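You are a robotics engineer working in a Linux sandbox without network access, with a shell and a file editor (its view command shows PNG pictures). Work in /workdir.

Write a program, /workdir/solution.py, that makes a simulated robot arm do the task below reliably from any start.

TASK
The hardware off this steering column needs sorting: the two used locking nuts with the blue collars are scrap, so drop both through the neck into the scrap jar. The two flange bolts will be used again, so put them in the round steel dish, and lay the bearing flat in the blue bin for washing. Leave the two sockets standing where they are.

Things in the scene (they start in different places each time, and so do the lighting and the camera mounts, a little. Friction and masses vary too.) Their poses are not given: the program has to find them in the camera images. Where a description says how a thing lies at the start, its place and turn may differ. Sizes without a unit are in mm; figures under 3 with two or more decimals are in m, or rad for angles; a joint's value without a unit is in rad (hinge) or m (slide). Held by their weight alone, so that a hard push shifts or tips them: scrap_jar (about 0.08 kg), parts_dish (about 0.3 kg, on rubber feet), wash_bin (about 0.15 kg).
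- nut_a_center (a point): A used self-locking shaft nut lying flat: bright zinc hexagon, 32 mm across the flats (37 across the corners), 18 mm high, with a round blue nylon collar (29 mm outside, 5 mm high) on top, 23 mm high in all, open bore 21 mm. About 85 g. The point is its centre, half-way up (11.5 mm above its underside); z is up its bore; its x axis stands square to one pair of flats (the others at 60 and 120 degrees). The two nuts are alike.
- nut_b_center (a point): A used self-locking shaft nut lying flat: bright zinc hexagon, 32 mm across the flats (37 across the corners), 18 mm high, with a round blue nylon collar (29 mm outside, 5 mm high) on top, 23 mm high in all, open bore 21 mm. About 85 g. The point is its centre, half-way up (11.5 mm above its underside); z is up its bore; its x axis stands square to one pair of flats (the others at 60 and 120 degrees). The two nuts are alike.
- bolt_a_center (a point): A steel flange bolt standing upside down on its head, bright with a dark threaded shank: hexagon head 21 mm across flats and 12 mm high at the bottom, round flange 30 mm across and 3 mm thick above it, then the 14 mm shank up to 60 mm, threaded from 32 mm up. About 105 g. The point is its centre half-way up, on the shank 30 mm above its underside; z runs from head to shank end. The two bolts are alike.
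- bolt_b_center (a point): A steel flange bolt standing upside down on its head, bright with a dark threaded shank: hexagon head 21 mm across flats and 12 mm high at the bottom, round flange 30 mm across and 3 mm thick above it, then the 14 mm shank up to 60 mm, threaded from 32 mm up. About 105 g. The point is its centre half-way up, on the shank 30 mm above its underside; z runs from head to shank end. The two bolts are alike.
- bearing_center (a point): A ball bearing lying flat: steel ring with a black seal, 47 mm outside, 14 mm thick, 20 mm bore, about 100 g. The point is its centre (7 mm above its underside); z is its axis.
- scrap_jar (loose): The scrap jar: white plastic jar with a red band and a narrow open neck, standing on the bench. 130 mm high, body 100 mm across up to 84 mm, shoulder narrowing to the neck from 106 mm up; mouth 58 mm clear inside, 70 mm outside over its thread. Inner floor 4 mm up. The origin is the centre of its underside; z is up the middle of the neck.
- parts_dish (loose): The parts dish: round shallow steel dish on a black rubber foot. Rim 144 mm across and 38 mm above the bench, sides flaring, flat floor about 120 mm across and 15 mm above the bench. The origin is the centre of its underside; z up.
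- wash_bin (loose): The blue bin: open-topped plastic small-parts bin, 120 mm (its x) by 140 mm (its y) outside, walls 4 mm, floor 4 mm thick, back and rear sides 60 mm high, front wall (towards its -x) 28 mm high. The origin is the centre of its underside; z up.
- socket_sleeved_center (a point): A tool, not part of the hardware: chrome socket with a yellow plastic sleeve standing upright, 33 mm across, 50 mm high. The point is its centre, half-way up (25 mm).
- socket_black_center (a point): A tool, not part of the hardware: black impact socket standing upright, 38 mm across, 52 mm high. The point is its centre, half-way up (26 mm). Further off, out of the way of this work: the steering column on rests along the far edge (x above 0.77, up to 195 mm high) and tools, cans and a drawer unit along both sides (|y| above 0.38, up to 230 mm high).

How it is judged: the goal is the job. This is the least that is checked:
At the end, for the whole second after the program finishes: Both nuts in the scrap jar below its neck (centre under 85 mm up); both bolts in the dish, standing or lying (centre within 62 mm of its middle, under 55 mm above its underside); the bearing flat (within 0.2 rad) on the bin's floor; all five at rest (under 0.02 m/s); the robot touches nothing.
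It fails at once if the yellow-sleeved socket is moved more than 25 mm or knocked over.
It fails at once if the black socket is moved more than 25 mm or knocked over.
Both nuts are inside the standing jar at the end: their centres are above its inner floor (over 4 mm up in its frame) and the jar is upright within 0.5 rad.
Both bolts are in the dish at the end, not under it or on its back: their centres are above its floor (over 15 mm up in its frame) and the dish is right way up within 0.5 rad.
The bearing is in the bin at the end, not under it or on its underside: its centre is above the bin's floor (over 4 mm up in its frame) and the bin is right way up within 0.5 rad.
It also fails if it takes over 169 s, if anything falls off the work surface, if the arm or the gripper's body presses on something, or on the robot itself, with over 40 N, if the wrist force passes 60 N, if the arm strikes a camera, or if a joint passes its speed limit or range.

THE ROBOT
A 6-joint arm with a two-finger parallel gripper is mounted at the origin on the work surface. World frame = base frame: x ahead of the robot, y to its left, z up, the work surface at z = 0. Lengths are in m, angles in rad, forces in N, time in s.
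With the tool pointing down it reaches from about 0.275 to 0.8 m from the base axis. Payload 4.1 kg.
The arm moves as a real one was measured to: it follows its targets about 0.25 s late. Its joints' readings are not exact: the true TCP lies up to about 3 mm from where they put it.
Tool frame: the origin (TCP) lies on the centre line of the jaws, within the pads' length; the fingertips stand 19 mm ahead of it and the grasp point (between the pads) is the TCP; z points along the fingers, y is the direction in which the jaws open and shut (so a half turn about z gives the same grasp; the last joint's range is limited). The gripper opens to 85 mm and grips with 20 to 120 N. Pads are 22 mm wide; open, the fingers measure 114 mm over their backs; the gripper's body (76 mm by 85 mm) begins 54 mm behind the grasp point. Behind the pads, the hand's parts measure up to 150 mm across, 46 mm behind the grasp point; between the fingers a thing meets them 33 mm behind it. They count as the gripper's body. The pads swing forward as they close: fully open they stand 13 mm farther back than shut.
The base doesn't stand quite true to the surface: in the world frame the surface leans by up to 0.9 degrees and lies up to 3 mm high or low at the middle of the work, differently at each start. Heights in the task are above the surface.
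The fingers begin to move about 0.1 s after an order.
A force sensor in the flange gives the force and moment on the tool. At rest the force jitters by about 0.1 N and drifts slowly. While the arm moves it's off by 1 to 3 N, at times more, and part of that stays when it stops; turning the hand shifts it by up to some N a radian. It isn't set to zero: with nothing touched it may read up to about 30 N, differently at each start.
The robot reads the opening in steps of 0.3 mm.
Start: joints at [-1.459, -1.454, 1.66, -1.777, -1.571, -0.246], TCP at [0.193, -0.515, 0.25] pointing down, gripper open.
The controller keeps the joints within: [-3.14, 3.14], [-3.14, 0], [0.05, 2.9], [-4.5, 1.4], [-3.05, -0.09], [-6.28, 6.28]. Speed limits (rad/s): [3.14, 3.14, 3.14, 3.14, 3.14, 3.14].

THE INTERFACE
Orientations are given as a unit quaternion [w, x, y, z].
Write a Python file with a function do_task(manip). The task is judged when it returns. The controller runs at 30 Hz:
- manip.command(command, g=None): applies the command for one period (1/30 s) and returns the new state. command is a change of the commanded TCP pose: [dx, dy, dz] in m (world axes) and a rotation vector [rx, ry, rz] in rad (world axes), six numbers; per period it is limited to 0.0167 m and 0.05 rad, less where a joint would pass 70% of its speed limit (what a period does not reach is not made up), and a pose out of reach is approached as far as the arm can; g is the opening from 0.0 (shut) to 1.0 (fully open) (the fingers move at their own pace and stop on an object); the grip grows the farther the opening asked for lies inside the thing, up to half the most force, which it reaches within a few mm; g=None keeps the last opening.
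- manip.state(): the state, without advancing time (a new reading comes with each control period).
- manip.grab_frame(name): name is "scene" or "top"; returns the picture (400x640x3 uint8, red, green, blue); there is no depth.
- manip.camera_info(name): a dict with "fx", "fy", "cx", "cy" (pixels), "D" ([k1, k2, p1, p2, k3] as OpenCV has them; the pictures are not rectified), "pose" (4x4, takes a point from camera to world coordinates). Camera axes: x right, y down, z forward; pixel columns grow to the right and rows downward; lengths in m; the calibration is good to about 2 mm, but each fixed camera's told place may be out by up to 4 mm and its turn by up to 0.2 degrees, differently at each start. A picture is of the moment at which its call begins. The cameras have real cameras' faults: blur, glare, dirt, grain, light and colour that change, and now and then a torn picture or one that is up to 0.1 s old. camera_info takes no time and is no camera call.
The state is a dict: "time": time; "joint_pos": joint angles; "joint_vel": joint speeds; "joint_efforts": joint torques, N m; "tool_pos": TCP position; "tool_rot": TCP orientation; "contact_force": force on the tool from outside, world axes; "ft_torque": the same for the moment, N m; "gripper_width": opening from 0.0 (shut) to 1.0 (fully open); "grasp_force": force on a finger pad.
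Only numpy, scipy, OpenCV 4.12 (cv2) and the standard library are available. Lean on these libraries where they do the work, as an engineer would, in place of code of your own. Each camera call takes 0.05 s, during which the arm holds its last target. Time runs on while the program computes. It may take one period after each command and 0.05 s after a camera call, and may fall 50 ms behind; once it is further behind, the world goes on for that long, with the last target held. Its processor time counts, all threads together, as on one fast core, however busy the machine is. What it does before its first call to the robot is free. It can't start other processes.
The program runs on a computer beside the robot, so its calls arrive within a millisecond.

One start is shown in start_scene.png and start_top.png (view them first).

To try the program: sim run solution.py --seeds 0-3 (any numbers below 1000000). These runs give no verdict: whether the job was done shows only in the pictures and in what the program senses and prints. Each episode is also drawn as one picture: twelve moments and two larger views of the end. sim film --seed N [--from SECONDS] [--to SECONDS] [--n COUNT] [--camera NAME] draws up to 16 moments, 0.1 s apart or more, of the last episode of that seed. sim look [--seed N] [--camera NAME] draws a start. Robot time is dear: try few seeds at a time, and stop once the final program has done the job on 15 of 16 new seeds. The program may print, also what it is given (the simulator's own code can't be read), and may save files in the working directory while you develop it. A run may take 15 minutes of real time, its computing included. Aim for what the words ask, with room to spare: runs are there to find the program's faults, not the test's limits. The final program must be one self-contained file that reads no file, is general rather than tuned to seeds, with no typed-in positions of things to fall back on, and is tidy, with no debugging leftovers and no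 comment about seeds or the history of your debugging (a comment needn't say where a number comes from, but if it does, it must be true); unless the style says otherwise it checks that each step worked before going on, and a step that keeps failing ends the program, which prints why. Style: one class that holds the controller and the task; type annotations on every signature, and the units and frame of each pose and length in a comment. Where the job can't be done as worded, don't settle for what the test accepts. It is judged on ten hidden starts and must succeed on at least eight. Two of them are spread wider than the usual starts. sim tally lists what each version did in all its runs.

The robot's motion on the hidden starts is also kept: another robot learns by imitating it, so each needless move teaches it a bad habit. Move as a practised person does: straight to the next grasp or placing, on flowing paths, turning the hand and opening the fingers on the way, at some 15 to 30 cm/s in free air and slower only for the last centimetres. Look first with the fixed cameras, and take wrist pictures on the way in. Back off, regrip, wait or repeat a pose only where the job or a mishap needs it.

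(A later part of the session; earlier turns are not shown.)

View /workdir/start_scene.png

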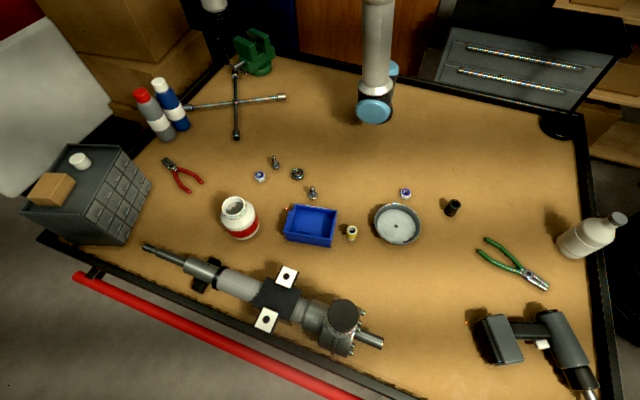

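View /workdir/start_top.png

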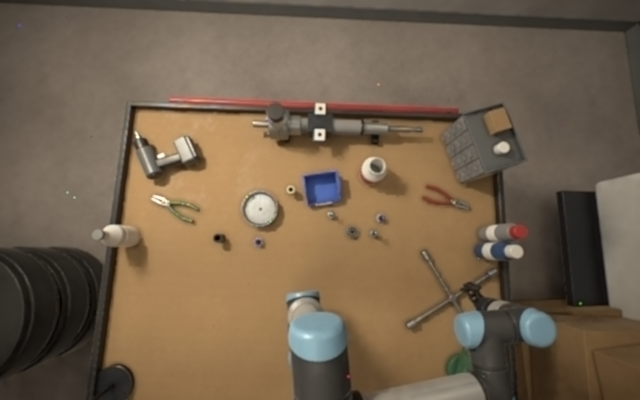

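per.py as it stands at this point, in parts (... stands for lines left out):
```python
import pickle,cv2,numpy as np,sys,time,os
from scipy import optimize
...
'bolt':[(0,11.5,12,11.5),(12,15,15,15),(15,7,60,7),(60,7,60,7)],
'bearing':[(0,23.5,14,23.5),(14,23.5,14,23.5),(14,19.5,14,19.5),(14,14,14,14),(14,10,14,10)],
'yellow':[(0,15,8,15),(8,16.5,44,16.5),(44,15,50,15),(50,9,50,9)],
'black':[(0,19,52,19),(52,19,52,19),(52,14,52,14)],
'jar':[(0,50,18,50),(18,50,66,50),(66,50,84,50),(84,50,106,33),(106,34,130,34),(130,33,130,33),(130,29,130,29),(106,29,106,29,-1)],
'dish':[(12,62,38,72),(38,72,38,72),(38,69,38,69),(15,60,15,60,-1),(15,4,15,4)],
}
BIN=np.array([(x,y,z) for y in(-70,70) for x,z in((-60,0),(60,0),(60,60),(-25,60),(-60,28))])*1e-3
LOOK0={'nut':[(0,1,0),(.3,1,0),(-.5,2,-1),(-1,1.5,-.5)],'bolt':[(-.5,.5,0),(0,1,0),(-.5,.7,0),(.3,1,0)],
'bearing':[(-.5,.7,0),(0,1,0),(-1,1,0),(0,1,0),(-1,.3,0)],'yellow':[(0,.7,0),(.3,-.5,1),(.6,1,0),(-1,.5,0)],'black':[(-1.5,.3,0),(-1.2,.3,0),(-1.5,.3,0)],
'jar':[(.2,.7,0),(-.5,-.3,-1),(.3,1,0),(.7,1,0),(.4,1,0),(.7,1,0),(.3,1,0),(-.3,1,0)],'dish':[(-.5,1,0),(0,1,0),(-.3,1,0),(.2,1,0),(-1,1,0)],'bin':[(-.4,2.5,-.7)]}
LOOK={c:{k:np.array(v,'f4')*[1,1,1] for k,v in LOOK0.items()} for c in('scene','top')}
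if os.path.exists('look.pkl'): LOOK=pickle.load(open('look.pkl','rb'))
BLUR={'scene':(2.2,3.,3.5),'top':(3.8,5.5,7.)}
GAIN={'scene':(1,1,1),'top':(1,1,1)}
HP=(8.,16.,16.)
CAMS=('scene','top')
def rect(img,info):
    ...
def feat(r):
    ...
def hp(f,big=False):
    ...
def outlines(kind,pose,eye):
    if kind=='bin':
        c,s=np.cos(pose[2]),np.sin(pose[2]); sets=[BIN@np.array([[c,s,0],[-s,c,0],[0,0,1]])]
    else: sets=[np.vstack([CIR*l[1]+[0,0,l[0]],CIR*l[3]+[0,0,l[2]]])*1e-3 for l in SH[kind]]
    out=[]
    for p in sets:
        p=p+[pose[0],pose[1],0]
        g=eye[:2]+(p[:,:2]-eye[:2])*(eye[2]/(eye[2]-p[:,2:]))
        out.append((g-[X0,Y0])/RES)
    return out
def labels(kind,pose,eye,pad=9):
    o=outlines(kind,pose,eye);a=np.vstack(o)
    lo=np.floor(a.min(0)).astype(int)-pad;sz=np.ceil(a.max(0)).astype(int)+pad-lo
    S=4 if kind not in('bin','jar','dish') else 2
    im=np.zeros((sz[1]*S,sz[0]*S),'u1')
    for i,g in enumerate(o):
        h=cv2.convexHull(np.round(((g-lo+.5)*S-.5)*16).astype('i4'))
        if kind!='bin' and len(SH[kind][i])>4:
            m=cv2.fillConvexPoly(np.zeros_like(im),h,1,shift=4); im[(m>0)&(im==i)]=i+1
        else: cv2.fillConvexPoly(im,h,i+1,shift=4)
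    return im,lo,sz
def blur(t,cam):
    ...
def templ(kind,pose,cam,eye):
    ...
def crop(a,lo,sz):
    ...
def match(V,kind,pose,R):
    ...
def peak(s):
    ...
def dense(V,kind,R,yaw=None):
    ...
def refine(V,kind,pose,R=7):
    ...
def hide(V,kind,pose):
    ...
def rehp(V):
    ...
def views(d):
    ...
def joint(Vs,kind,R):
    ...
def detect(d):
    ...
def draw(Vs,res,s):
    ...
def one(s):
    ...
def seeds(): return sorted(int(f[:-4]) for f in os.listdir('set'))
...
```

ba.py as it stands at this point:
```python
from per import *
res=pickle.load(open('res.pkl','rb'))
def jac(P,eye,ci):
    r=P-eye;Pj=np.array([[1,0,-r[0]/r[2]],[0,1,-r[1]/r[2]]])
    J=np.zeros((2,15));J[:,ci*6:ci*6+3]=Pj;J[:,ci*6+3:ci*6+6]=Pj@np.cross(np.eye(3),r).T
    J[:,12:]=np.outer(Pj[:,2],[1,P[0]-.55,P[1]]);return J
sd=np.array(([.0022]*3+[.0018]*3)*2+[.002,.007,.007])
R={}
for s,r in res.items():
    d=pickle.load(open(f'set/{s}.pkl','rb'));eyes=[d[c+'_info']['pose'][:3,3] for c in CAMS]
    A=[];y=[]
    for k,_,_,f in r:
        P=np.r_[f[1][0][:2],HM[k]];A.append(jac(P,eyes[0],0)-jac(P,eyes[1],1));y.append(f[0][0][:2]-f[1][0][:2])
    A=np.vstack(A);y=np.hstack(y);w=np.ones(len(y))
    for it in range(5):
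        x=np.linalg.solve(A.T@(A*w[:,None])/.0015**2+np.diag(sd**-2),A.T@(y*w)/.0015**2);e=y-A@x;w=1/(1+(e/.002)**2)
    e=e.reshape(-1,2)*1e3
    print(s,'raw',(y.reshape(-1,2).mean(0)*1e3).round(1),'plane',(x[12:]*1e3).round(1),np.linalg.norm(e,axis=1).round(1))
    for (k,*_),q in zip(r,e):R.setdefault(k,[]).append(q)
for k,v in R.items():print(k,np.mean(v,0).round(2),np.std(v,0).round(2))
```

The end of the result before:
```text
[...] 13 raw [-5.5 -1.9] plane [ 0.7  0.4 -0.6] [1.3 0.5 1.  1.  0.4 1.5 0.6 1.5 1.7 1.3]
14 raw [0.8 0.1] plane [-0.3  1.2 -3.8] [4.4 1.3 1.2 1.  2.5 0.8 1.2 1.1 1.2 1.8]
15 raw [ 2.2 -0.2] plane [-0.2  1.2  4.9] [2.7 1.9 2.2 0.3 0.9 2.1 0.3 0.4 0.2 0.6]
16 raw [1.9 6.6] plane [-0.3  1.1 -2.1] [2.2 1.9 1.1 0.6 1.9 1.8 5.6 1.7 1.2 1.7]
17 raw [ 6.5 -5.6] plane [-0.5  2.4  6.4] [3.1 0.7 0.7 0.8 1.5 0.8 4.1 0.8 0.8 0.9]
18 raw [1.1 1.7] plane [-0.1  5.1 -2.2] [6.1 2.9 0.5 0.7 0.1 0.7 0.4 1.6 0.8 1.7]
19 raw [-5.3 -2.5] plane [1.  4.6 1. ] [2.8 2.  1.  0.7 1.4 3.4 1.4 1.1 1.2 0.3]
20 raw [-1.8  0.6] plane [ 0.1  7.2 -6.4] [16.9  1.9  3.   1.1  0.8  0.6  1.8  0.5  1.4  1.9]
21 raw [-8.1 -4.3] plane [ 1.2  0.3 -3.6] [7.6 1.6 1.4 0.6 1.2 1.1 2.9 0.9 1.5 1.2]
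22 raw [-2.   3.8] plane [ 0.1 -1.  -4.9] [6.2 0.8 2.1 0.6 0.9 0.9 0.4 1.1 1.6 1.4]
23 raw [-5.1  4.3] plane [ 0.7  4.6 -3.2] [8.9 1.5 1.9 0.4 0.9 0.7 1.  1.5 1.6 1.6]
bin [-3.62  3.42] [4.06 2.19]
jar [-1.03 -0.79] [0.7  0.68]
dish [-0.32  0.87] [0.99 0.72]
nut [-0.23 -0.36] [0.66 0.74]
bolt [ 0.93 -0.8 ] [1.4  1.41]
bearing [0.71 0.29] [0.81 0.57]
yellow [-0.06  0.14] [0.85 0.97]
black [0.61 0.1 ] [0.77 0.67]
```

```bash
cd /workdir; cat > dyn.py <<'E'
import numpy as np,pickle
def do_task(m):
    s=m.state();p=s['tool_pos'].copy();log=[]
    def st(d,g=None,r=0):
        nonlocal p,s
        p=p+d;s=m.command([*d,0,0,r],g);log.append([s['time'],*p,*s['tool_pos'],*s['contact_force'],s['gripper_width'],s['grasp_force']])
    def mv(t,T,g=None,r=0):
        a=p.copy();n=int(T*30);o=0
        for i in range(1,n+1):
            u=i/n;u=u*u*(3-2*u);st(a+(t-a)*u-p,g,r*(u-o));o=u
    z=np.zeros(3)
    mv(np.array([.36,-.15,.12]),2.2,.7,.8)
    for i in range(20):st(z)
    for g,v in((.7,.02),(.15,.012)):
        mv(np.array([.36,-.15,.04]),.7,g)
        for i in range(12):st(z)
        f0=s['contact_force'][2]
        while s['contact_force'][2]-f0<4 and p[2]>-.005: st(np.array([0,0,-v/30]))
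        print('touch',len(log),s['tool_pos'],p,s['gripper_width'])
        st(np.array([0,0,s['tool_pos'][2]+.004-p[2]]))
        for i in range(18):st(z)
    mv(np.array([.36,-.15,.06]),.5,1)
    for i in range(15):st(z)
    for i in range(30):st(z,0)
    np.save('dyn.npy',log)
E
sim run dyn.py --seeds 3; python3 -c "
import numpy as np
np.set_printoptions(suppress=True,linewidth=200,precision=2)
l=np.load('dyn.npy');l[:,1:7]*=1000;l[:,10]*=85
for i,r in enumerate(l):
    if i>125 or i%3==0: print(i,r)"
```

```text
seed 3: ran (13.93 s)
  peaks (forces smoothed over 0.04 s; joint_speed as a share of its limit): {'wrist_N': 46.97, 'joint_speed': 0.17}
  printed:
    touch 174 [ 0.36001376 -0.15000793  0.00814031] [ 0.36       -0.15        0.00333333] 0.7007025761124122
    touch 300 [ 0.36000569 -0.15000463  0.01328443] [ 0.36   -0.15    0.0104] 0.14988290398126464
seed 3 drawn, picture: /workdir/pics/film_25_3.png
1 run
0 [   0.03  192.73 -514.9   250.22  192.62 -515.15  250.31    4.01    0.15    0.76   85.04    0.  ]
3 [   0.13  194.39 -511.29  248.93  192.68 -515.06  250.28    3.49   -0.02    0.6    81.54    0.  ]
6 [   0.23  197.87 -503.7   246.22  193.17 -513.94  249.86    3.41    0.21    0.38   68.16    0.  ]
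9 [   0.33  202.98 -492.54  242.24  194.77 -510.47  248.59    3.03   -0.85    1.1    59.56    0.  ]
12 [   0.43  209.54 -478.23  237.13  197.81 -503.96  246.29    3.13   -0.09   -0.06   59.56    0.  ]
15 [   0.53  217.36 -461.18  231.05  202.39 -494.23  242.83    3.13   -1.21    0.96   59.56    0.  ]
18 [   0.63  226.25 -441.79  224.13  208.42 -481.43  238.31    3.4    -0.33    1.76   59.56    0.  ]
21 [   0.73  236.01 -420.48  216.52  215.78 -465.82  232.79    3.1     0.19    0.1    59.56    0.  ]
24 [   0.83  246.47 -397.67  208.38  224.28 -447.76  226.39    3.14    1.84   -0.89   59.56    0.  ]
27 [   0.93  257.43 -373.75  199.85  233.76 -427.63  219.23    3.01   -0.45    0.54   59.56    0.  ]
30 [   1.03  268.71 -349.15  191.07  244.   -405.83  211.47    2.69    0.68   -1.36   59.56    0.  ]
33 [   1.13  280.11 -324.28  182.19  254.8  -382.76  203.22    3.31    0.76   -0.49   59.56    0.  ]
36 [   1.23  291.45 -299.54  173.37  265.98 -358.83  194.65    2.56    1.03    1.29   59.56    0.  ]
39 [   1.33  302.54 -275.35  164.73  277.31 -334.46  185.9     3.05   -0.53    1.1    59.56    0.  ]
42 [   1.43  313.19 -252.13  156.44  288.61 -310.05  177.12    3.98    0.57    1.52   59.56    0.  ]
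45 [   1.53  323.2  -230.27  148.65  299.65 -286.03  168.48    2.45   -1.28   -0.15   59.56    0.  ]
48 [   1.63  332.41 -210.2   141.48  310.27 -262.8   160.13    2.16   -0.51    0.88   59.56    0.  ]
51 [   1.73  340.6  -192.32  135.1   320.26 -240.75  152.21    5.1    -0.81    1.55   59.56    0.  ]
54 [   1.83  347.6  -177.05  129.65  329.45 -220.31  144.9     2.78   -1.5     0.53   59.56    0.  ]
57 [   1.93  353.22 -164.79  125.28  337.65 -201.87  138.32    3.03   -1.11   -0.03   59.56    0.  ]
60 [   2.03  357.26 -155.97  122.13  344.71 -185.85  132.61    1.5     0.89    0.52   59.56    0.  ]
63 [   2.13  359.55 -150.99  120.35  350.45 -172.66  127.94    2.11   -0.23    0.58   59.56    0.  ]
66 [   2.23  360.   -150.    120.    354.72 -162.74  124.47    2.65    0.59    0.78   59.56    0.  ]
69 [   2.33  360.   -150.    120.    357.37 -156.37  122.24    2.84    1.19   -0.03   59.56    0.  ]
72 [   2.43  360.   -150.    120.    358.76 -153.01  121.05    2.96    0.03    0.54   59.56    0.  ]
75 [   2.53  360.   -150.    120.    359.43 -151.38  120.48    2.26    0.1     0.6    59.56    0.  ]
78 [   2.63  360.   -150.    120.    359.75 -150.62  120.22    2.47    0.41    0.28   59.56    0.  ]
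81 [   2.73  360.   -150.    120.    359.88 -150.28  120.09    2.31    0.19    0.09   59.56    0.  ]
84 [   2.83  360.   -150.    120.    359.95 -150.12  120.04    2.18    0.04    0.13   59.56    0.  ]
87 [   2.93  360.   -150.    117.96  359.98 -150.05  120.02    2.5     0.01    0.28   59.56    0.  ]
90 [   3.03  360.   -150.    108.55  360.04 -150.07  119.47    2.55   -0.09    0.25   59.56    0.  ]
93 [   3.13  360.   -150.     94.02  360.11 -150.1   115.98    2.1    -0.13    0.92   59.56    0.  ]
96 [   3.23  360.   -150.     77.15  360.26 -150.23  108.16    2.33   -0.23    0.82   59.56    0.  ]
99 [   3.33  360.   -150.     60.74  360.41 -150.36   96.22    3.25   -0.69    0.59   59.56    0.  ]
102 [   3.43  360.   -150.     47.6   360.52 -150.47   81.83    1.3     0.45    1.06   59.56    0.  ]
105 [   3.53  360.   -150.     40.53  360.51 -150.47   67.28    2.07    0.85    0.16   59.56    0.  ]
108 [   3.63  360.   -150.     40.    360.35 -150.33   55.15    2.87   -0.21   -0.96   59.56    0.  ]
111 [   3.73  360.   -150.     40.    360.15 -150.16   47.45    2.79    0.71    0.62   59.56    0.  ]
114 [   3.83  360.   -150.     40.    360.1  -150.11   43.52    2.68    0.76    0.05   59.56    0.  ]
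117 [   3.93  360.   -150.     40.    360.03 -150.03   41.62    2.89    0.58    0.36   59.56    0.  ]
120 [   4.03  360.   -150.     38.67  360.01 -150.01   40.72    2.71    0.45    0.33   59.56    0.  ]
123 [   4.13  360.   -150.     36.67  360.03 -150.02   39.98    2.55    0.2     0.57   59.56    0.  ]
126 [   4.23  360.   -150.     34.67  360.02 -150.02   38.75    2.67    0.46    0.63   59.56    0.  ]
127 [   4.27  360.   -150.     34.    360.02 -150.02   38.24    3.15    0.66    0.29   59.56    0.  ]
128 [   4.3   360.   -150.     33.33  360.02 -150.02   37.7     2.63    0.42    0.73   59.56    0.  ]
129 [   4.33  360.   -150.     32.67  360.02 -150.01   37.13    1.66   -0.41   -0.03   59.56    0.  ]
130 [   4.37  360.   -150.     32.    360.02 -150.01   36.55    2.16   -0.23    0.78   59.56    0.  ]
131 [   4.4   360.   -150.     31.33  360.02 -150.01   35.94    2.18    0.01    0.85   59.56    0.  ]
132 [   4.43  360.   -150.     30.67  360.02 -150.02   35.32    1.99    0.12    0.85   59.56    0.  ]
133 [   4.47  360.   -150.     30.    360.01 -150.01   34.68    2.28    0.43    0.87   59.56    0.  ]
134 [   4.5   360.   -150.     29.33  360.02 -150.01   34.05    2.03    0.26    0.73   59.56    0.  ]
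135 [   4.53  360.   -150.     28.67  360.01 -150.01   33.4     1.91    0.22    0.26   59.56    0.  ]
136 [   4.57  360.   -150.     28.    360.01 -150.01   32.74    2.34    0.61    0.58   59.56    0.  ]
137 [   4.6   360.   -150.     27.33  360.01 -150.     32.08    2.68    0.26    0.94   59.56    0.  ]
138 [   4.63  360.   -150.     26.67  360.   -150.     31.41    2.23    1.12    0.47   59.56    0.  ]
139 [   4.67  360.   -150.     26.    360.01 -150.     30.77    2.56    0.74    0.31   59.56    0.  ]
140 [   4.7   360.   -150.     25.33  360.01 -150.     30.11    2.35    0.67    0.91   59.56    0.  ]
141 [   4.73  360.   -150.     24.67  360.01 -150.01   29.45    2.36    0.68    0.26   59.56    0.  ]
142 [   4.77  360.   -150.     24.    360.02 -150.02   28.8     1.84    0.68    0.23   59.56    0.  ]
143 [   4.8   360.   -150.     23.33  360.01 -150.     28.13    2.36    0.76   -0.04   59.56    0.  ]
144 [   4.83  360.   -150.     22.67  360.01 -150.01   27.46    2.27    1.4     0.36   59.56    0.  ]
145 [   4.87  360.   -150.     22.    360.02 -150.01   26.8     2.38    1.12    0.46   59.56    0.  ]
146 [   4.9   360.   -150.     21.33  360.01 -150.01   26.13    1.89    0.68    0.13   59.56    0.  ]
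147 [   4.93  360.   -150.     20.67  360.02 -150.01   25.47    2.54    0.29   -0.19   59.56    0.  ]
148 [   4.97  360.   -150.     20.    360.01 -150.     24.8     2.06    0.46   -0.21   59.56    0.  ]
149 [   5.    360.   -150.     19.33  360.02 -150.01   24.14    2.16    0.21   -0.41   59.56    0.  ]
150 [   5.03  360.   -150.     18.67  360.01 -150.01   23.47    2.97    0.32   -0.37   59.56    0.  ]
151 [   5.07  360.   -150.     18.    360.01 -150.01   22.8     3.68   -0.15    0.6    59.56    0.  ]
152 [   5.1   360.   -150.     17.33  360.01 -150.01   22.13    2.95   -0.2     0.46   59.56    0.  ]
153 [   5.13  360.   -150.     16.67  360.02 -150.01   21.48    3.15    0.17    0.17   59.56    0.  ]
154 [   5.17  360.   -150.     16.    360.02 -150.01   20.81    2.78    0.52   -0.39   59.56    0.  ]
155 [   5.2   360.   -150.     15.33  360.02 -150.01   20.14    2.37    0.46   -0.05   59.56    0.  ]
156 [   5.23  360.   -150.     14.67  360.01 -150.01   19.47    2.51    0.29    0.12   59.56    0.  ]
157 [   5.27  360.   -150.     14.    360.01 -150.01   18.81    2.76    0.56   -0.33   59.56    0.  ]
158 [   5.3   360.   -150.     13.33  360.01 -150.01   18.14    2.68    0.53    0.05   59.56    0.  ]
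159 [   5.33  360.   -150.     12.67  360.01 -150.01   17.47    2.86    0.51    0.45   59.56    0.  ]
160 [   5.37  360.   -150.     12.    360.02 -150.01   16.81    2.91    0.38    0.66   59.56    0.  ]
161 [   5.4   360.   -150.     11.33  360.02 -150.01   16.14    2.63    0.28    0.68   59.56    0.  ]
162 [   5.43  360.   -150.     10.67  360.01 -150.01   15.47    2.74    0.36    0.66   59.56    0.  ]
163 [   5.47  360.   -150.     10.    360.02 -150.01   14.81    2.62    0.49    0.34   59.56    0.  ]
164 [   5.5   360.   -150.      9.33  360.01 -150.01   14.14    2.51    0.02   -0.04   59.56    0.  ]
165 [   5.53  360.   -150.      8.67  360.01 -150.01   13.47    2.79    0.71    0.15   59.56    0.  ]
166 [   5.57  360.   -150.      8.    360.02 -150.01   12.81    3.02    0.57    0.63   59.56    0.  ]
167 [   5.6   360.   -150.      7.33  360.02 -150.01   12.14    2.87    0.26    0.2    59.56    0.  ]
168 [   5.63  360.   -150.      6.67  360.02 -150.01   11.48    2.91    0.02    0.18   59.56    0.  ]
169 [   5.67  360.   -150.      6.    360.02 -150.01   10.81    2.49    0.36    0.8    59.56    0.  ]
170 [   5.7   360.   -150.      5.33  360.01 -150.01   10.14    2.58    0.85    0.8    59.56    0.  ]
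171 [   5.73  360.   -150.      4.67  360.01 -150.01    9.47    2.67    0.27    1.36   59.56    0.  ]
172 [   5.77  360.   -150.      4.    360.01 -150.01    8.81    2.61    0.33    0.96   59.56    0.  ]
173 [   5.8   360.   -150.      3.33  360.01 -150.01    8.14    1.93    0.89    5.5    59.56    3.03]
174 [   5.83  360.   -150.     12.14  360.18 -150.07    7.67   -8.48    7.04   35.54   59.56   17.73]
175 [   5.87  360.   -150.     12.14  360.34 -150.13    7.41  -16.27   11.6    54.86   59.56   27.63]
176 [   5.9   360.   -150.     12.14  360.33 -150.13    7.46  -13.04    8.97   41.4    59.56   20.95]
177 [   5.93  360.   -150.     12.14  360.23 -150.1     7.79   -5.78    5.11   20.36   59.56   10.23]
178 [   5.97  360.   -150.     12.14  360.1  -150.04    8.22   -0.07    1.96    3.86   59.56    1.86]
179 [   6.    360.   -150.     12.14  360.05 -150.02    8.72    1.99    0.65   -0.15   59.56    0.  ]
180 [   6.03  360.   -150.     12.14  360.05 -150.02    9.27    2.27    0.84    0.28   59.56    0.  ]
181 [   6.07  360.   -150.     12.14  360.05 -150.02    9.8     2.4     0.51    0.45   59.56    0.  ]
182 [   6.1   360.   -150.     12.14  360.05 -150.03   10.27    2.77    0.49    0.2    59.56    0.  ]
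183 [   6.13  360.   -150.     12.14  360.04 -150.03   10.65    2.51    0.77    0.25   59.56    0.  ]
184 [   6.17  360.   -150.     12.14  360.04 -150.03   10.97    2.56    0.68    0.68   59.56    0.  ]
185 [   6.2   360.   -150.     12.14  360.03 -150.03   11.23    2.65    0.32    0.56   59.56    0.  ]
186 [   6.23  360.   -150.     12.14  360.03 -150.02   11.43    2.15    0.33    0.6    59.56    0.  ]
187 [   6.27  360.   -150.     12.14  360.02 -150.01   11.59    2.58    0.67    0.42   59.56    0.  ]
188 [   6.3   360.   -150.     12.14  360.02 -150.01   11.72    2.74    0.15    0.74   59.56    0.  ]
189 [   6.33  360.   -150.     12.14  360.02 -150.01   11.81    2.67    0.36    0.25   59.56    0.  ]
190 [   6.37  360.   -150.     12.14  360.01 -150.     11.89    2.63    0.46    0.28   59.56    0.  ]
191 [   6.4   360.   -150.     12.14  360.01 -150.01   11.95    2.85    0.58    0.29   59.56    0.  ]
192 [   6.43  360.   -150.     12.14  360.02 -150.01   11.99    2.74    0.39    0.47   59.56    0.  ]
193 [   6.47  360.   -150.     12.32  360.02 -150.01   12.03    2.76    0.62    0.48   59.56    0.  ]
194 [   6.5   360.   -150.     12.85  360.01 -150.01   12.05    2.68    0.72    0.44   59.56    0.  ]
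195 [   6.53  360.   -150.     13.68  360.01 -150.     12.08    2.44    0.61    0.79   59.56    0.  ]
196 [   6.57  360.   -150.     14.79  359.98 -149.99   12.14    2.66    0.81    0.59   56.06    0.  ]
197 [   6.6   360.   -150.     16.13  359.98 -149.98   12.29    2.77    0.71    0.79   51.28    0.  ]
198 [   6.63  360.   -150.     17.66  359.98 -149.98   12.54    3.15    1.3     0.42   46.5     0.  ]
199 [   6.67  360.   -150.     19.36  359.97 -149.97   12.93    2.9     0.75    0.55   41.41    0.  ]
200 [   6.7   360.   -150.     21.19  359.96 -149.97   13.49    2.43    0.78    0.13   36.31    0.  ]
201 [   6.73  360.   -150.     23.11  359.96 -149.97   14.23    2.74    0.78   -0.     31.53    0.  ]
202 [   6.77  360.   -150.     25.08  359.96 -149.97   15.14    3.05    0.87   -0.07   26.44    0.  ]
203 [   6.8   360.   -150.     27.06  359.97 -149.98   16.22    2.33    0.17   -0.76   21.34    0.  ]
204 [   6.83  360.   -150.     29.03  359.98 -149.98   17.46    1.63    0.41   -0.52   16.56    0.  ]
205 [   6.87  360.   -150.     30.95  359.98 -149.99   18.84    2.54    0.29   -0.73   13.06    0.  ]
206 [   6.9   360.   -150.     32.78  360.   -150.     20.35    2.62    0.5    -0.66   12.74    0.  ]
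207 [   6.93  360.   -150.     34.48  360.01 -150.02   21.95    2.68    0.26   -0.19   12.74    0.  ]
208 [   6.97  360.   -150.     36.01  360.03 -150.03   23.62    2.54    1.04   -0.32   12.74    0.  ]
209 [   7.    360.   -150.     37.35  360.05 -150.04   25.33    2.81    0.1     0.44   12.74    0.  ]
210 [   7.03  360.   -150.     38.46  360.06 -150.05   27.04    2.66   -0.26   -0.16   12.74    0.  ]
211 [   7.07  360.   -150.     39.29  360.07 -150.07   28.74    2.73   -0.16    0.54   12.74    0.  ]
212 [   7.1   360.   -150.     39.82  360.08 -150.07   30.37    2.87    0.24   -0.3    12.74    0.  ]
213 [   7.13  360.   -150.     40.    360.08 -150.07   31.92    3.26    0.39   -1.38   12.74    0.  ]
214 [   7.17  360.   -150.     40.    360.1  -150.08   33.35    2.44    0.09   -0.22   12.74    0.  ]
215 [   7.2   360.   -150.     40.    360.1  -150.08   34.62    2.9     0.33    0.26   12.74    0.  ]
216 [   7.23  360.   -150.     40.    360.1  -150.08   35.71    3.3    -0.2    -0.16   12.74    0.  ]
217 [   7.27  360.   -150.     40.    360.1  -150.08   36.61    2.33    0.12   -0.04   12.74    0.  ]
218 [   7.3   360.   -150.     40.    360.08 -150.06   37.34    2.22    0.27   -0.42   12.74    0.  ]
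219 [   7.33  360.   -150.     40.    360.08 -150.06   37.93    1.65    0.03    0.22   12.74    0.  ]
220 [   7.37  360.   -150.     40.    360.06 -150.05   38.39    2.44    0.33    0.     12.74    0.  ]
221 [   7.4   360.   -150.     40.    360.06 -150.04   38.75    2.19    0.36   -0.35   12.74    0.  ]
222 [   7.43  360.   -150.     40.    360.04 -150.03   39.04    2.35    0.42   -0.47   12.74    0.  ]
223 [   7.47  360.   -150.     40.    360.04 -150.02   39.25    2.24    0.47   -0.33   12.74    0.  ]
224 [   7.5   360.   -150.     40.    360.04 -150.02   39.43    2.6     0.11   -0.31   12.74    0.  ]
225 [   7.53  360.   -150.     40.    360.02 -150.01   39.56    2.67    0.14   -0.4    12.74    0.  ]
226 [   7.57  360.   -150.     39.6   360.02 -150.01   39.66    2.63    0.1    -0.58   12.74    0.  ]
227 [   7.6   360.   -150.     39.2   360.02 -150.02   39.75    2.49   -0.02   -0.02   12.74    0.  ]
< truncated lines 152-156 >
....35    2.54    0.21   -0.22   12.74    0.  ]
233 [   7.8   360.   -150.     36.8   360.02 -150.01   39.11    2.46   -0.26   -0.18   12.74    0.  ]
234 [   7.83  360.   -150.     36.4   360.01 -150.01   38.84    2.81    0.11   -0.21   12.74    0.  ]
235 [   7.87  360.   -150.     36.    360.02 -150.01   38.54    2.68   -0.01    0.19   12.74    0.  ]
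236 [   7.9   360.   -150.     35.6   360.01 -150.01   38.22    2.27    0.07    0.37   12.74    0.  ]
237 [   7.93  360.   -150.     35.2   360.01 -150.     37.88    2.59    0.31    0.54   12.74    0.  ]
238 [   7.97  360.   -150.     34.8   360.01 -150.     37.52    2.8     0.39    0.23   12.74    0.  ]
239 [   8.    360.   -150.     34.4   360.01 -150.01   37.17    2.2     0.49    0.12   12.74    0.  ]
240 [   8.03  360.   -150.     34.    360.01 -150.     36.79    2.5     0.04    0.51   12.74    0.  ]
241 [   8.07  360.   -150.     33.6   360.01 -150.01   36.42    2.61    0.24    0.44   12.74    0.  ]
242 [   8.1   360.   -150.     33.2   360.01 -150.     36.03    2.55    0.18    0.17   12.74    0.  ]
243 [   8.13  360.   -150.     32.8   360.   -150.     35.64    2.04   -0.38    0.27   12.74    0.  ]
244 [   8.17  360.   -150.     32.4   360.01 -150.     35.25    2.48    0.02   -0.28   12.74    0.  ]
245 [   8.2   360.   -150.     32.    360.   -150.     34.85    2.27   -0.16   -0.17   12.74    0.  ]
246 [   8.23  360.   -150.     31.6   360.01 -150.     34.47    2.38    0.37    0.     12.74    0.  ]
247 [   8.27  360.   -150.     31.2   360.01 -150.01   34.07    2.64    0.32    0.4    12.74    0.  ]
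248 [   8.3   360.   -150.     30.8   360.01 -150.     33.68    2.32    0.35    0.73   12.74    0.  ]
249 [   8.33  360.   -150.     30.4   360.01 -150.     33.28    2.84   -0.06    0.16   12.74    0.  ]
250 [   8.37  360.   -150.     30.    360.01 -150.     32.88    2.39   -0.07    0.61   12.74    0.  ]
251 [   8.4   360.   -150.     29.6   360.01 -150.01   32.48    2.53   -0.52    0.51   12.74    0.  ]
252 [   8.43  360.   -150.     29.2   360.01 -150.01   32.08    2.61   -0.04    0.48   12.74    0.  ]
253 [   8.47  360.   -150.     28.8   360.01 -150.     31.68    2.37    0.21    0.29   12.74    0.  ]
254 [   8.5   360.   -150.     28.4   360.   -150.     31.28    2.19    0.27    0.02   12.74    0.  ]
255 [   8.53  360.   -150.     28.    360.01 -150.     30.88    2.45    0.26   -0.12   12.74    0.  ]
256 [   8.57  360.   -150.     27.6   360.01 -150.     30.48    2.82    0.66   -0.25   12.74    0.  ]
257 [   8.6   360.   -150.     27.2   360.   -150.     30.08    2.82    0.74    0.05   12.74    0.  ]
258 [   8.63  360.   -150.     26.8   360.01 -150.     29.68    2.44    0.84   -0.18   12.74    0.  ]
259 [   8.67  360.   -150.     26.4   360.   -150.     29.28    2.52    0.62    0.43   12.74    0.  ]
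260 [   8.7   360.   -150.     26.    360.01 -150.01   28.89    2.45    0.62    0.34   12.74    0.  ]
261 [   8.73  360.   -150.     25.6   360.01 -150.     28.48    2.28    0.93    0.03   12.74    0.  ]
262 [   8.77  360.   -150.     25.2   360.   -150.     28.08    2.31    0.87    0.24   12.74    0.  ]
263 [   8.8   360.   -150.     24.8   360.   -150.     27.68    2.2     0.75    0.42   12.74    0.  ]
264 [   8.83  360.   -150.     24.4   360.01 -150.01   27.28    2.22    0.63    0.59   12.74    0.  ]
265 [   8.87  360.   -150.     24.    360.   -150.     26.88    2.12    0.4    -0.2    12.74    0.  ]
266 [   8.9   360.   -150.     23.6   360.01 -150.01   26.49    2.42    0.39    0.03   12.74    0.  ]
267 [   8.93  360.   -150.     23.2   360.   -150.     26.08    2.71    0.47    0.28   12.74    0.  ]
268 [   8.97  360.   -150.     22.8   360.01 -150.     25.68    3.12    0.4    -0.09   12.74    0.  ]
269 [   9.    360.   -150.     22.4   360.01 -150.     25.28    3.25    0.16    0.14   12.74    0.  ]
270 [   9.03  360.   -150.     22.    360.01 -150.01   24.89    2.84    0.91   -0.02   12.74    0.  ]
271 [   9.07  360.   -150.     21.6   360.   -150.     24.48    2.74    1.04    0.16   12.74    0.  ]
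272 [   9.1   360.   -150.     21.2   360.01 -150.     24.08    2.89    0.66    0.28   12.74    0.  ]
273 [   9.13  360.   -150.     20.8   360.   -150.     23.69    2.62    0.2     0.06   12.74    0.  ]
274 [   9.17  360.   -150.     20.4   360.   -150.     23.28    2.44    0.39    0.59   12.74    0.  ]
275 [   9.2   360.   -150.     20.    360.01 -150.01   22.88    2.18    0.24    0.19   12.74    0.  ]
276 [   9.23  360.   -150.     19.6   360.01 -150.     22.48    2.28    0.36    0.34   12.74    0.  ]
277 [   9.27  360.   -150.     19.2   360.   -150.     22.08    1.9     0.2     0.4    12.74    0.  ]
278 [   9.3   360.   -150.     18.8   360.01 -150.     21.69    2.04    0.47    0.82   12.74    0.  ]
279 [   9.33  360.   -150.     18.4   360.01 -150.     21.28    1.97    0.19    0.26   12.74    0.  ]
280 [   9.37  360.   -150.     18.    360.01 -150.01   20.89    1.85    0.38    0.08   12.74    0.  ]
281 [   9.4   360.   -150.     17.6   360.01 -150.     20.48    2.21    0.11    0.24   12.74    0.  ]
282 [   9.43  360.   -150.     17.2   360.01 -150.     20.08    2.01    0.53    0.4    12.74    0.  ]
283 [   9.47  360.   -150.     16.8   360.   -150.     19.68    2.14    0.15    0.54   12.74    0.  ]
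284 [   9.5   360.   -150.     16.4   360.   -150.     19.28    2.8    -0.2     1.06   12.74    0.  ]
285 [   9.53  360.   -150.     16.    360.01 -150.     18.88    2.46    0.34    1.11   12.74    0.  ]
286 [   9.57  360.   -150.     15.6   360.   -150.     18.48    2.93   -0.03    0.88   12.74    0.  ]
287 [   9.6   360.   -150.     15.2   360.01 -150.01   18.09    2.28    0.26    0.7    12.74    0.  ]
288 [   9.63  360.   -150.     14.8   360.01 -150.01   17.69    2.36    0.53    0.51   12.74    0.  ]
289 [   9.67  360.   -150.     14.4   360.   -150.     17.28    2.69    0.26    0.6    12.74    0.  ]
290 [   9.7   360.   -150.     14.    360.01 -150.     16.88    2.1     0.15    0.64   12.74    0.  ]
291 [   9.73  360.   -150.     13.6   360.01 -150.     16.49    2.7    -0.      0.7    12.74    0.  ]
292 [   9.77  360.   -150.     13.2   360.01 -150.     16.09    2.77    0.39    0.97   12.74    0.  ]
293 [   9.8   360.   -150.     12.8   360.   -150.     15.68    2.48    0.38    0.56   12.74    0.  ]
294 [   9.83  360.   -150.     12.4   360.01 -150.01   15.28    2.43    0.21    0.36   12.74    0.  ]
295 [   9.87  360.   -150.     12.    360.01 -150.     14.88    2.3     0.53    0.3    12.74    0.  ]
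296 [   9.9   360.   -150.     11.6   360.   -150.     14.48    2.48    0.07    0.76   12.74    0.  ]
297 [   9.93  360.   -150.     11.2   360.01 -150.     14.08    2.09   -0.1     1.15   12.74    0.  ]
298 [   9.97  360.   -150.     10.8   360.   -150.     13.69    2.49   -0.12    0.39   12.74    0.  ]
299 [  10.    360.   -150.     10.4   360.01 -150.     13.28    1.93    1.04    4.13   12.74    2.07]
300 [  10.03  360.   -150.     17.28  360.09 -150.05   13.01   -5.33    7.01   23.89   12.74   11.9 ]
301 [  10.07  360.   -150.     17.28  360.13 -150.11   12.86  -10.79   11.21   38.71   12.74   19.43]
302 [  10.1   360.   -150.     17.28  360.09 -150.06   12.97   -5.89    7.6    23.31   12.74   11.68]
303 [  10.13  360.   -150.     17.28  360.05 -150.01   13.29    0.02    1.76    4.05   12.74    1.76]
304 [  10.17  360.   -150.     17.28  360.01 -149.99   13.72    2.67    0.49    0.31   12.74    0.  ]
305 [  10.2   360.   -150.     17.28  360.02 -150.     14.26    2.29    0.13    0.38   12.74    0.  ]
306 [  10.23  360.   -150.     17.28  360.03 -150.01   14.79    2.45   -0.58    0.07   12.74    0.  ]
307 [  10.27  360.   -150.     17.28  360.03 -150.02   15.27    2.65   -0.52    0.09   12.74    0.  ]
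308 [  10.3   360.   -150.     17.28  360.03 -150.02   15.68    2.26   -0.3     0.33   12.74    0.  ]
309 [  10.33  360.   -150.     17.28  360.03 -150.02   16.02    2.29    0.03   -0.04   12.74    0.  ]
310 [  10.37  360.   -150.     17.28  360.03 -150.02   16.29    1.67    0.35   -0.42   12.74    0.  ]
311 [  10.4   360.   -150.     17.28  360.02 -150.02   16.51    2.23    0.46   -0.54   12.74    0.  ]
312 [  10.43  360.   -150.     17.28  360.03 -150.02   16.68    1.65    0.58   -0.46   12.74    0.  ]
313 [  10.47  360.   -150.     17.28  360.02 -150.01   16.82    1.66    0.49   -0.19   12.74    0.  ]
314 [  10.5   360.   -150.     17.28  360.02 -150.01   16.92    1.75    0.42    0.45   12.74    0.  ]
315 [  10.53  360.   -150.     17.28  360.02 -150.01   17.01    2.07    0.58    0.13   12.74    0.  ]
316 [  10.57  360.   -150.     17.28  360.01 -150.     17.07    1.99    0.7    -0.11   12.74    0.  ]
317 [  10.6   360.   -150.     17.28  360.02 -150.01   17.13    2.06    0.7    -0.05   12.74    0.  ]
318 [  10.63  360.   -150.     17.28  360.02 -150.02   17.16    1.83    0.73   -0.11   12.74    0.  ]
319 [  10.67  360.   -150.     17.83  360.01 -150.01   17.19    2.22    0.26   -0.19   12.74    0.  ]
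320 [  10.7   360.   -150.     19.36  360.   -150.     17.21    2.28    0.38   -0.12   12.74    0.  ]
321 [  10.73  360.   -150.     21.73  359.99 -149.99   17.26    2.43    0.39   -0.58   12.74    0.  ]
322 [  10.77  360.   -150.     24.78  359.97 -149.97   17.41    2.25    0.36   -0.48   16.24    0.  ]
323 [  10.8   360.   -150.     28.36  359.95 -149.96   17.79    2.13    0.59   -0.22   21.02    0.  ]
324 [  10.83  360.   -150.     32.32  359.93 -149.94   18.49    1.69    1.03   -0.17   26.12    0.  ]
325 [  10.87  360.   -150.     36.51  359.92 -149.93   19.59    2.6     0.09   -0.57   30.89    0.  ]
326 [  10.9   360.   -150.     40.77  359.92 -149.94   21.11    2.07    0.1    -0.6    35.99    0.  ]
327 [  10.93  360.   -150.     44.96  359.93 -149.95   23.06    2.56    0.25    0.1    40.77    0.  ]
328 [  10.97  360.   -150.     48.93  359.96 -149.98   25.43    2.56    0.43   -0.54   45.86    0.  ]
329 [  11.    360.   -150.     52.51  360.   -150.02   28.16    3.34   -0.15   -0.53   50.64    0.  ]
330 [  11.03  360.   -150.     55.56  360.06 -150.07   31.18    1.96    0.2    -0.48   55.74    0.  ]
331 [  11.07  360.   -150.     57.92  360.11 -150.11   34.39    2.81    0.89   -1.01   60.52    0.  ]
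332 [  11.1   360.   -150.     59.46  360.17 -150.16   37.71    2.8     0.46   -0.33   65.29    0.  ]
333 [  11.13  360.   -150.     60.    360.21 -150.2    41.01    2.86    0.41   -0.34   70.07    0.  ]
334 [  11.17  360.   -150.     60.    360.26 -150.23   44.18    2.13    0.73   -0.32   74.53    0.  ]
335 [  11.2   360.   -150.     60.    360.29 -150.26   47.09    2.96    1.12    0.42   78.99    0.  ]
336 [  11.23  360.   -150.     60.    360.3  -150.26   49.63    1.97    0.29    0.89   83.13    0.  ]
337 [  11.27  360.   -150.     60.    360.3  -150.25   51.77    2.04    0.34   -0.52   84.72    0.  ]
338 [  11.3   360.   -150.     60.    360.27 -150.23   53.53    2.43   -0.2    -0.65   85.04    0.  ]
339 [  11.33  360.   -150.     60.    360.24 -150.2    54.94    2.43    0.64    0.07   85.04    0.  ]
340 [  11.37  360.   -150.     60.    360.21 -150.17   56.06    2.59    0.75    0.84   85.04    0.  ]
341 [  11.4   360.   -150.     60.    360.17 -150.14   56.94    2.41    0.46   -0.4    85.04    0.  ]
342 [  11.43  360.   -150.     60.    360.14 -150.12   57.64    2.29    0.55   -0.16   85.04    0.  ]
343 [  11.47  360.   -150.     60.    360.11 -150.1    58.18    2.04    0.58   -0.54   85.04    0.  ]
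344 [  11.5   360.   -150.     60.    360.09 -150.07   58.6     2.1     0.65   -0.56   85.04    0.  ]
345 [  11.53  360.   -150.     60.    360.07 -150.06   58.92    1.99    0.61   -0.17   85.04    0.  ]
346 [  11.57  360.   -150.     60.    360.05 -150.04   59.17    1.95    0.67   -0.18   85.04    0.  ]
347 [  11.6   360.   -150.     60.    360.04 -150.03   59.36    2.23    0.19   -0.29   85.04    0.  ]
348 [  11.63  360.   -150.     60.    360.04 -150.03   59.51    2.19    0.4     0.05   85.04    0.  ]
349 [  11.67  360.   -150.     60.    360.03 -150.02   59.63    2.41    0.46   -0.33   85.04    0.  ]
350 [  11.7   360.   -150.     60.    360.02 -150.01   59.71    2.24    0.24   -0.19   85.04    0.  ]
351 [  11.73  360.   -150.     60.    360.02 -150.01   59.78    2.27    0.43   -0.42   85.04    0.  ]
352 [  11.77  360.   -150.     60.    360.03 -150.02   59.84    2.24    0.07   -0.37   81.54    0.  ]
353 [  11.8   360.   -150.     60.    360.02 -150.01   59.88    2.11    0.43   -0.4    77.4     0.  ]
354 [  11.83  360.   -150.     60.    360.01 -150.01   59.91    2.09    0.17   -0.41   72.94    0.  ]
355 [  11.87  360.   -150.     60.    360.01 -150.     59.93    2.34    0.13   -0.53   68.16    0.  ]
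356 [  11.9   360.   -150.     60.    360.01 -150.     59.94    2.21    0.23   -0.46   63.7     0.  ]
357 [  11.93  360.   -150.     60.    360.01 -150.     59.95    2.6     0.33   -0.52   58.92    0.  ]
358 [  11.97  360.   -150.     60.    360.   -150.     59.96    2.3     0.27   -0.38   53.83    0.  ]
359 [  12.    360.   -150.     60.    360.01 -150.01   59.98    2.56    0.49   -0.29   48.73    0.  ]
360 [  12.03  360.   -150.     60.    360.   -150.     59.97    2.31    0.35   -0.45   43.63    0.  ]
361 [  12.07  360.   -150.     60.    360.   -149.99   59.98    2.26    0.28   -0.44   38.54    0.  ]
362 [  12.1   360.   -150.     60.    360.   -150.     59.99    2.14    0.26   -0.19   33.44    0.  ]
363 [  12.13  360.   -150.     60.    360.   -150.     59.99    2.37    0.46   -0.43   28.03    0.  ]
364 [  12.17  360.   -150.     60.    360.   -150.     59.99    2.5     0.14   -0.56   22.93    0.  ]
365 [  12.2   360.   -150.     60.    360.   -150.     60.      2.06    0.36   -0.55   17.52    0.  ]
366 [  12.23  360.   -150.     60.    360.   -149.99   59.99    2.21    0.17   -0.28   12.1     0.  ]
367 [  12.27  360.   -150.     60.    360.   -150.     60.      2.04    0.4    -0.34    7.01    0.  ]
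368 [  12.3   360.   -150.     60.    360.   -150.     59.99    2.29    0.41   -0.47    2.23    0.  ]
369 [  12.33  360.   -150.     60.    360.   -150.     60.      2.45    0.41   -0.51    0.32    0.  ]
370 [  12.37  360.   -150.     60.    360.   -150.     60.      2.34    0.26   -0.26    0.      0.  ]
371 [  12.4   360.   -150.     60.    360.   -150.     60.      2.38    0.3    -0.28    0.      0.  ]
372 [  12.43  360.   -150.     60.    360.   -150.     60.      2.38    0.47   -0.5     0.      0.  ]
373 [  12.47  360.   -150.     60.    360.   -150.     60.      2.3     0.15   -0.36    0.      0.  ]
374 [  12.5   360.   -150.     60.    360.   -150.     60.      2.29    0.38   -0.24    0.      0.  ]
375 [  12.53  360.   -150.     60.    360.   -150.     60.      2.18    0.62   -0.44    0.      0.  ]
376 [  12.57  360.   -150.     60.    360.   -149.99   59.99    2.29    0.41   -0.24    0.      0.  ]
377 [  12.6   360.   -150.     60.    360.   -150.     60.      2.32    0.43   -0.15    0.      0.  ]
378 [  12.63  360.   -150.     60.    360.   -150.     60.      2.25    0.52   -0.42    0.      0.  ]
```

```bash
cd /workdir; export OMP_NUM_THREADS=1 OPENBLAS_NUM_THREADS=1; python3 - <<'E'
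import numpy as np
l=np.load('dyn.npy')[:170];c=l[:,1:4];p=l[:,4:7]
v=np.gradient(p,axis=0)*30;a=np.gradient(v,axis=0)*30
for k in(0,1,2):
    n=len(c)-4
    A=np.c_[v[k:n+k].ravel(),a[k:n+k].ravel()];y=(c[:n]-p[k:n+k]).ravel()
    x=np.linalg.lstsq(A,y,rcond=None)[0];print(k,x,np.abs(A@x-y).max()*1e3,np.std(A@x-y)*1e3)
E
python3 - <<'E'
s=open('per.py').read()
s=s.replace("""BIN=np.array([(x,y,z) for y in(-70,70) for x,z in((-60,0),(60,0),(60,60),(-25,60),(-60,28))])*1e-3""",
"""BINL=[(70,((-60,0),(60,0),(60,60),(-25,60),(-60,28))),(70,((60,60),(-25,60),(-60,28))),(66,((56,60),(-25,60),(-56,28))),(66,((56,4),(-56,4))),(35,((-58,26),(-63,26),(-63,10),(-58,10)))]
BIN=[np.array([(x,y,z) for y in(-h,h) for x,z in pr])*1e-3 for h,pr in BINL]""")
s=s.replace("sets=[BIN@np.array([[c,s,0],[-s,c,0],[0,0,1]])]","sets=[b@np.array([[c,s,0],[-s,c,0],[0,0,1]]) for b in BIN]")
s=s.replace("if kind!='bin' and len(SH[kind][i])>4:","if (kind=='bin' and i==4):\n            m=cv2.fillConvexPoly(np.zeros_like(im),h,1,shift=4); im[(m>0)&(im<2)]=i+1\n        elif (kind=='bin' and i==3) or (kind!='bin' and len(SH[kind][i])>4):")
s=s.replace("'bin':[(-.4,2.5,-.7)]","'bin':[(-.4,2.5,-.7)]*5")
open('per.py','w').write(s)
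E
python3 learn.py >/dev/null; python3 per.py >/dev/null; python3 learn.py | tail -6;  python3 per.py >/dev/null; python3 learn.py >/dev/null;python3 per.py >/dev/null; python3 ba.py | cut -c1-60 
cat > tune.py <<'E'
from per import *
import per
res=pickle.load(open('res.pkl','rb'))
exec(open('ba.py').read().split('R={}')[0].split("rb'))\n")[1])
D=[]
for s,r in res.items():
    d=pickle.load(open(f'set/{s}.pkl','rb'));Vs=views(d);eyes=[V['eye'] for V in Vs]
    A=[];y=[];w0=[]
    for k,_,_,f in r:
        P=np.r_[f[1][0][:2],HM[k]];A.append(jac(P,eyes[0],0)-jac(P,eyes[1],1));y.append(f[0][0][:2]-f[1][0][:2]);w0+=[float(k not in('bin','bolt'))]*2
    A=np.vstack(A);y=np.hstack(y);w=np.array(w0)
    x=np.linalg.solve(A.T@(A*w[:,None])/.0012**2+np.diag(sd**-2),A.T@(y*w)/.0012**2);pr=(A@x).reshape(-1,2)
    V2=[dict(V,vis=V['vis'].copy()) for V in Vs]
    for k,_,_,f in r[:3]:
        for V,q in zip(V2,f):hide(V,k,q[0])
    for V in V2:rehp(V)
    for (k,_,_,f),p in zip(r,pr):D.append((k,Vs if k=='bin' else V2,f,p))
G=[(1,1,1),(1,0,0),(.5,1,.5),(.25,1,.5),(0,1,0),(0,1,1),(2,1,1)]
for kind in('bolt','bin'):
    P={}
    for g in G:
        GAIN['scene']=GAIN['top']=g
        P[g]=np.array([[refine(V,k,q[0],4)[0][:2] for V,q in zip(Vs,f)]+[p] for k,Vs,f,p in D if k==kind])
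    print(kind,'rows scene, cols top')
    for g in G: print(g,' '.join('%.1f/%.1f'%(np.sqrt((e**2).mean()),e.max()) for h in G for e in[np.linalg.norm(P[g][:,0]-P[h][:,1]-P[g][:,2],axis=1)*1e3]))
E
python3 tune.py
```

```text
0 [0.23837031 0.0186535 ] 1.8421657266158766 0.560719213745869
1 [0.20628148 0.01142965] 1.7829398368290859 0.45444080569649403
2 [0.17362046 0.00507331] 1.813373013931252 0.44927434620922113
bin
[[-0.1   0.92 -0.42 -0.23  0.42 -0.25]
 [ 0.38  1.69 -0.34  0.06  0.35 -0.17]
 [-0.3   1.64 -0.83 -0.32  0.67 -0.35]
 [-0.32  1.42 -0.57 -0.25  0.73 -0.28]
 [ 0.67  0.33  0.47  0.44  0.4  -0.04]]
0 raw [-11.4  -3.6] plane [ 1.6 -4.9  5. ] [2.2 1.1 0.2 0.7 
1 raw [ 4.6 -5.1] plane [-0.5 -2.9  2.4] [2.4 1.4 0.5 0.8 0.
2 raw [-4.5  2.8] plane [0.4 1.8 7.6] [2.3 2.3 0.7 0.3 0.8 0
3 raw [1.4 2.1] plane [-0.3  4.5  1.7] [0.7 2.3 2.5 1.1 1.5 
4 raw [-2.7  0.1] plane [ 0.6 -3.8  1.3] [2.3 0.8 1.  0.5 2.
5 raw [ 1.  -2.1] plane [ 0.2 -4.1  7.9] [1.1 0.5 1.2 1.  1.
6 raw [2.1 1. ] plane [ 0.  -3.8 -1.5] [2.6 0.9 0.7 0.9 0.4 
7 raw [-2.6  2.3] plane [0.5 3.4 3. ] [3.7 1.1 1.1 0.5 0.8 0
8 raw [ 4.2 -0.2] plane [-0.5 -0.2 -1. ] [2.8 1.1 1.3 1.8 1.
9 raw [-6.8  1.8] plane [ 0.9 -1.6 -1.6] [1.9 3.3 1.1 1.1 1.
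10 raw [0.4 2.6] plane [ 0.2 -2.7  7.1] [3.3 1.7 0.6 1.  1.3
11 raw [ 3.9 -0.8] plane [-0.3  1.2 -5. ] [4.1 2.5 1.  0.9 0
12 raw [ 1.4 -2. ] plane [ 0.   3.8 -6.5] [1.4 1.8 0.2 0.7 1
13 raw [-5.2 -2.2] plane [ 0.7 -2.6 -0.7] [1.4 1.2 1.4 0.9 0
14 raw [ 1.1 -0.1] plane [-0.3  0.1 -3.9] [0.9 1.8 1.2 0.8 2
15 raw [ 2.2 -0.4] plane [-0.2 -0.2  3.2] [1.1 2.5 2.1 0.4 1
16 raw [2.  6.6] plane [-0.3 -3.2 -2. ] [1.7 2.6 0.2 0.4 1.7
17 raw [ 6.9 -5.9] plane [-0.5  0.4  6.3] [1.9 0.4 0.3 0.8 1
18 raw [1.  1.2] plane [-0.   4.4 -2.5] [3.4 2.8 0.6 0.5 0.3
19 raw [-5.  -2.7] plane [0.9 2.7 1.3] [1.4 2.2 1.4 1.1 1.7 
20 raw [-0.4  0.2] plane [ 0.2  8.2 -6.4] [3.4 2.1 2.5 1.3 0
21 raw [-8.1 -4.7] plane [ 1.1 -0.6 -4. ] [4.4 1.5 1.3 0.5 1
22 raw [-1.5  3.8] plane [ 0.1 -2.4 -5.5] [1.3 0.9 2.  0.8 1
23 raw [-4.7  3.8] plane [ 0.7  4.6 -3.6] [2.4 1.7 1.4 0.3 1
bin [0.42 1.93] [0.93 1.15]
jar [-1.44 -0.66] [0.65 0.72]
dish [-0.41  0.5 ] [0.87 0.69]
nut [-0.18 -0.27] [0.68 0.81]
bolt [ 0.94 -0.64] [1.33 1.37]
bearing [0.81 0.5 ] [0.81 0.57]
yellow [-0.13  0.26] [0.82 1.04]
black [-0.36 -0.42] [0.71 1.05]
bolt rows scene, cols top
(1, 1, 1) 2.6/5.6 2.7/6.2 2.6/5.3 2.7/5.2 2.8/5.1 2.9/5.3 2.6/5.6
(1, 0, 0) 3.5/10.6 3.5/10.6 3.6/10.6 3.8/10.8 3.9/11.1 3.9/11.0 3.5/10.5
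(0.5, 1, 0.5) 2.6/5.8 2.8/6.1 2.6/5.5 2.7/5.4 2.8/5.3 2.9/5.4 2.7/5.8
(0.25, 1, 0.5) 2.6/5.9 2.9/6.1 2.6/5.6 2.7/5.5 2.8/5.4 2.9/5.5 2.8/5.8
(0, 1, 0) 2.7/5.9 2.9/6.1 2.7/5.6 2.8/5.5 2.9/5.4 2.9/5.6 2.8/5.9
(0, 1, 1) 2.7/5.9 2.9/6.2 2.7/5.6 2.7/5.4 2.8/5.3 2.9/5.5 2.8/5.8
(2, 1, 1) 2.7/5.5 2.8/6.7 2.8/5.3 2.9/5.6 3.1/5.8 3.1/6.0 2.7/5.7
bin rows scene, cols top
(1, 1, 1) 2.9/4.7 2.3/5.0 3.7/5.4 4.1/6.1 4.3/6.4 4.1/6.2 2.3/4.4
(1, 0, 0) 3.3/6.2 2.6/4.7 4.1/6.9 4.4/7.2 4.6/7.3 4.5/7.6 2.7/4.9
(0.5, 1, 0.5) 2.8/4.9 2.3/5.2 3.6/5.4 4.0/6.0 4.2/6.3 4.0/6.1 2.3/4.5
(0.25, 1, 0.5) 2.8/4.9 2.3/5.2 3.6/5.5 4.0/6.0 4.2/6.4 4.0/6.2 2.3/4.6
(0, 1, 0) 2.8/4.9 2.3/5.2 3.5/5.5 3.9/5.9 4.1/6.2 4.0/6.2 2.2/4.6
(0, 1, 1) 2.9/5.2 2.4/5.2 3.7/6.1 4.1/6.9 4.2/7.2 4.1/7.0 2.4/4.8
(2, 1, 1) 3.0/5.0 2.3/4.8 3.8/5.7 4.2/6.1 4.4/6.2 4.2/6.5 2.4/4.1
```

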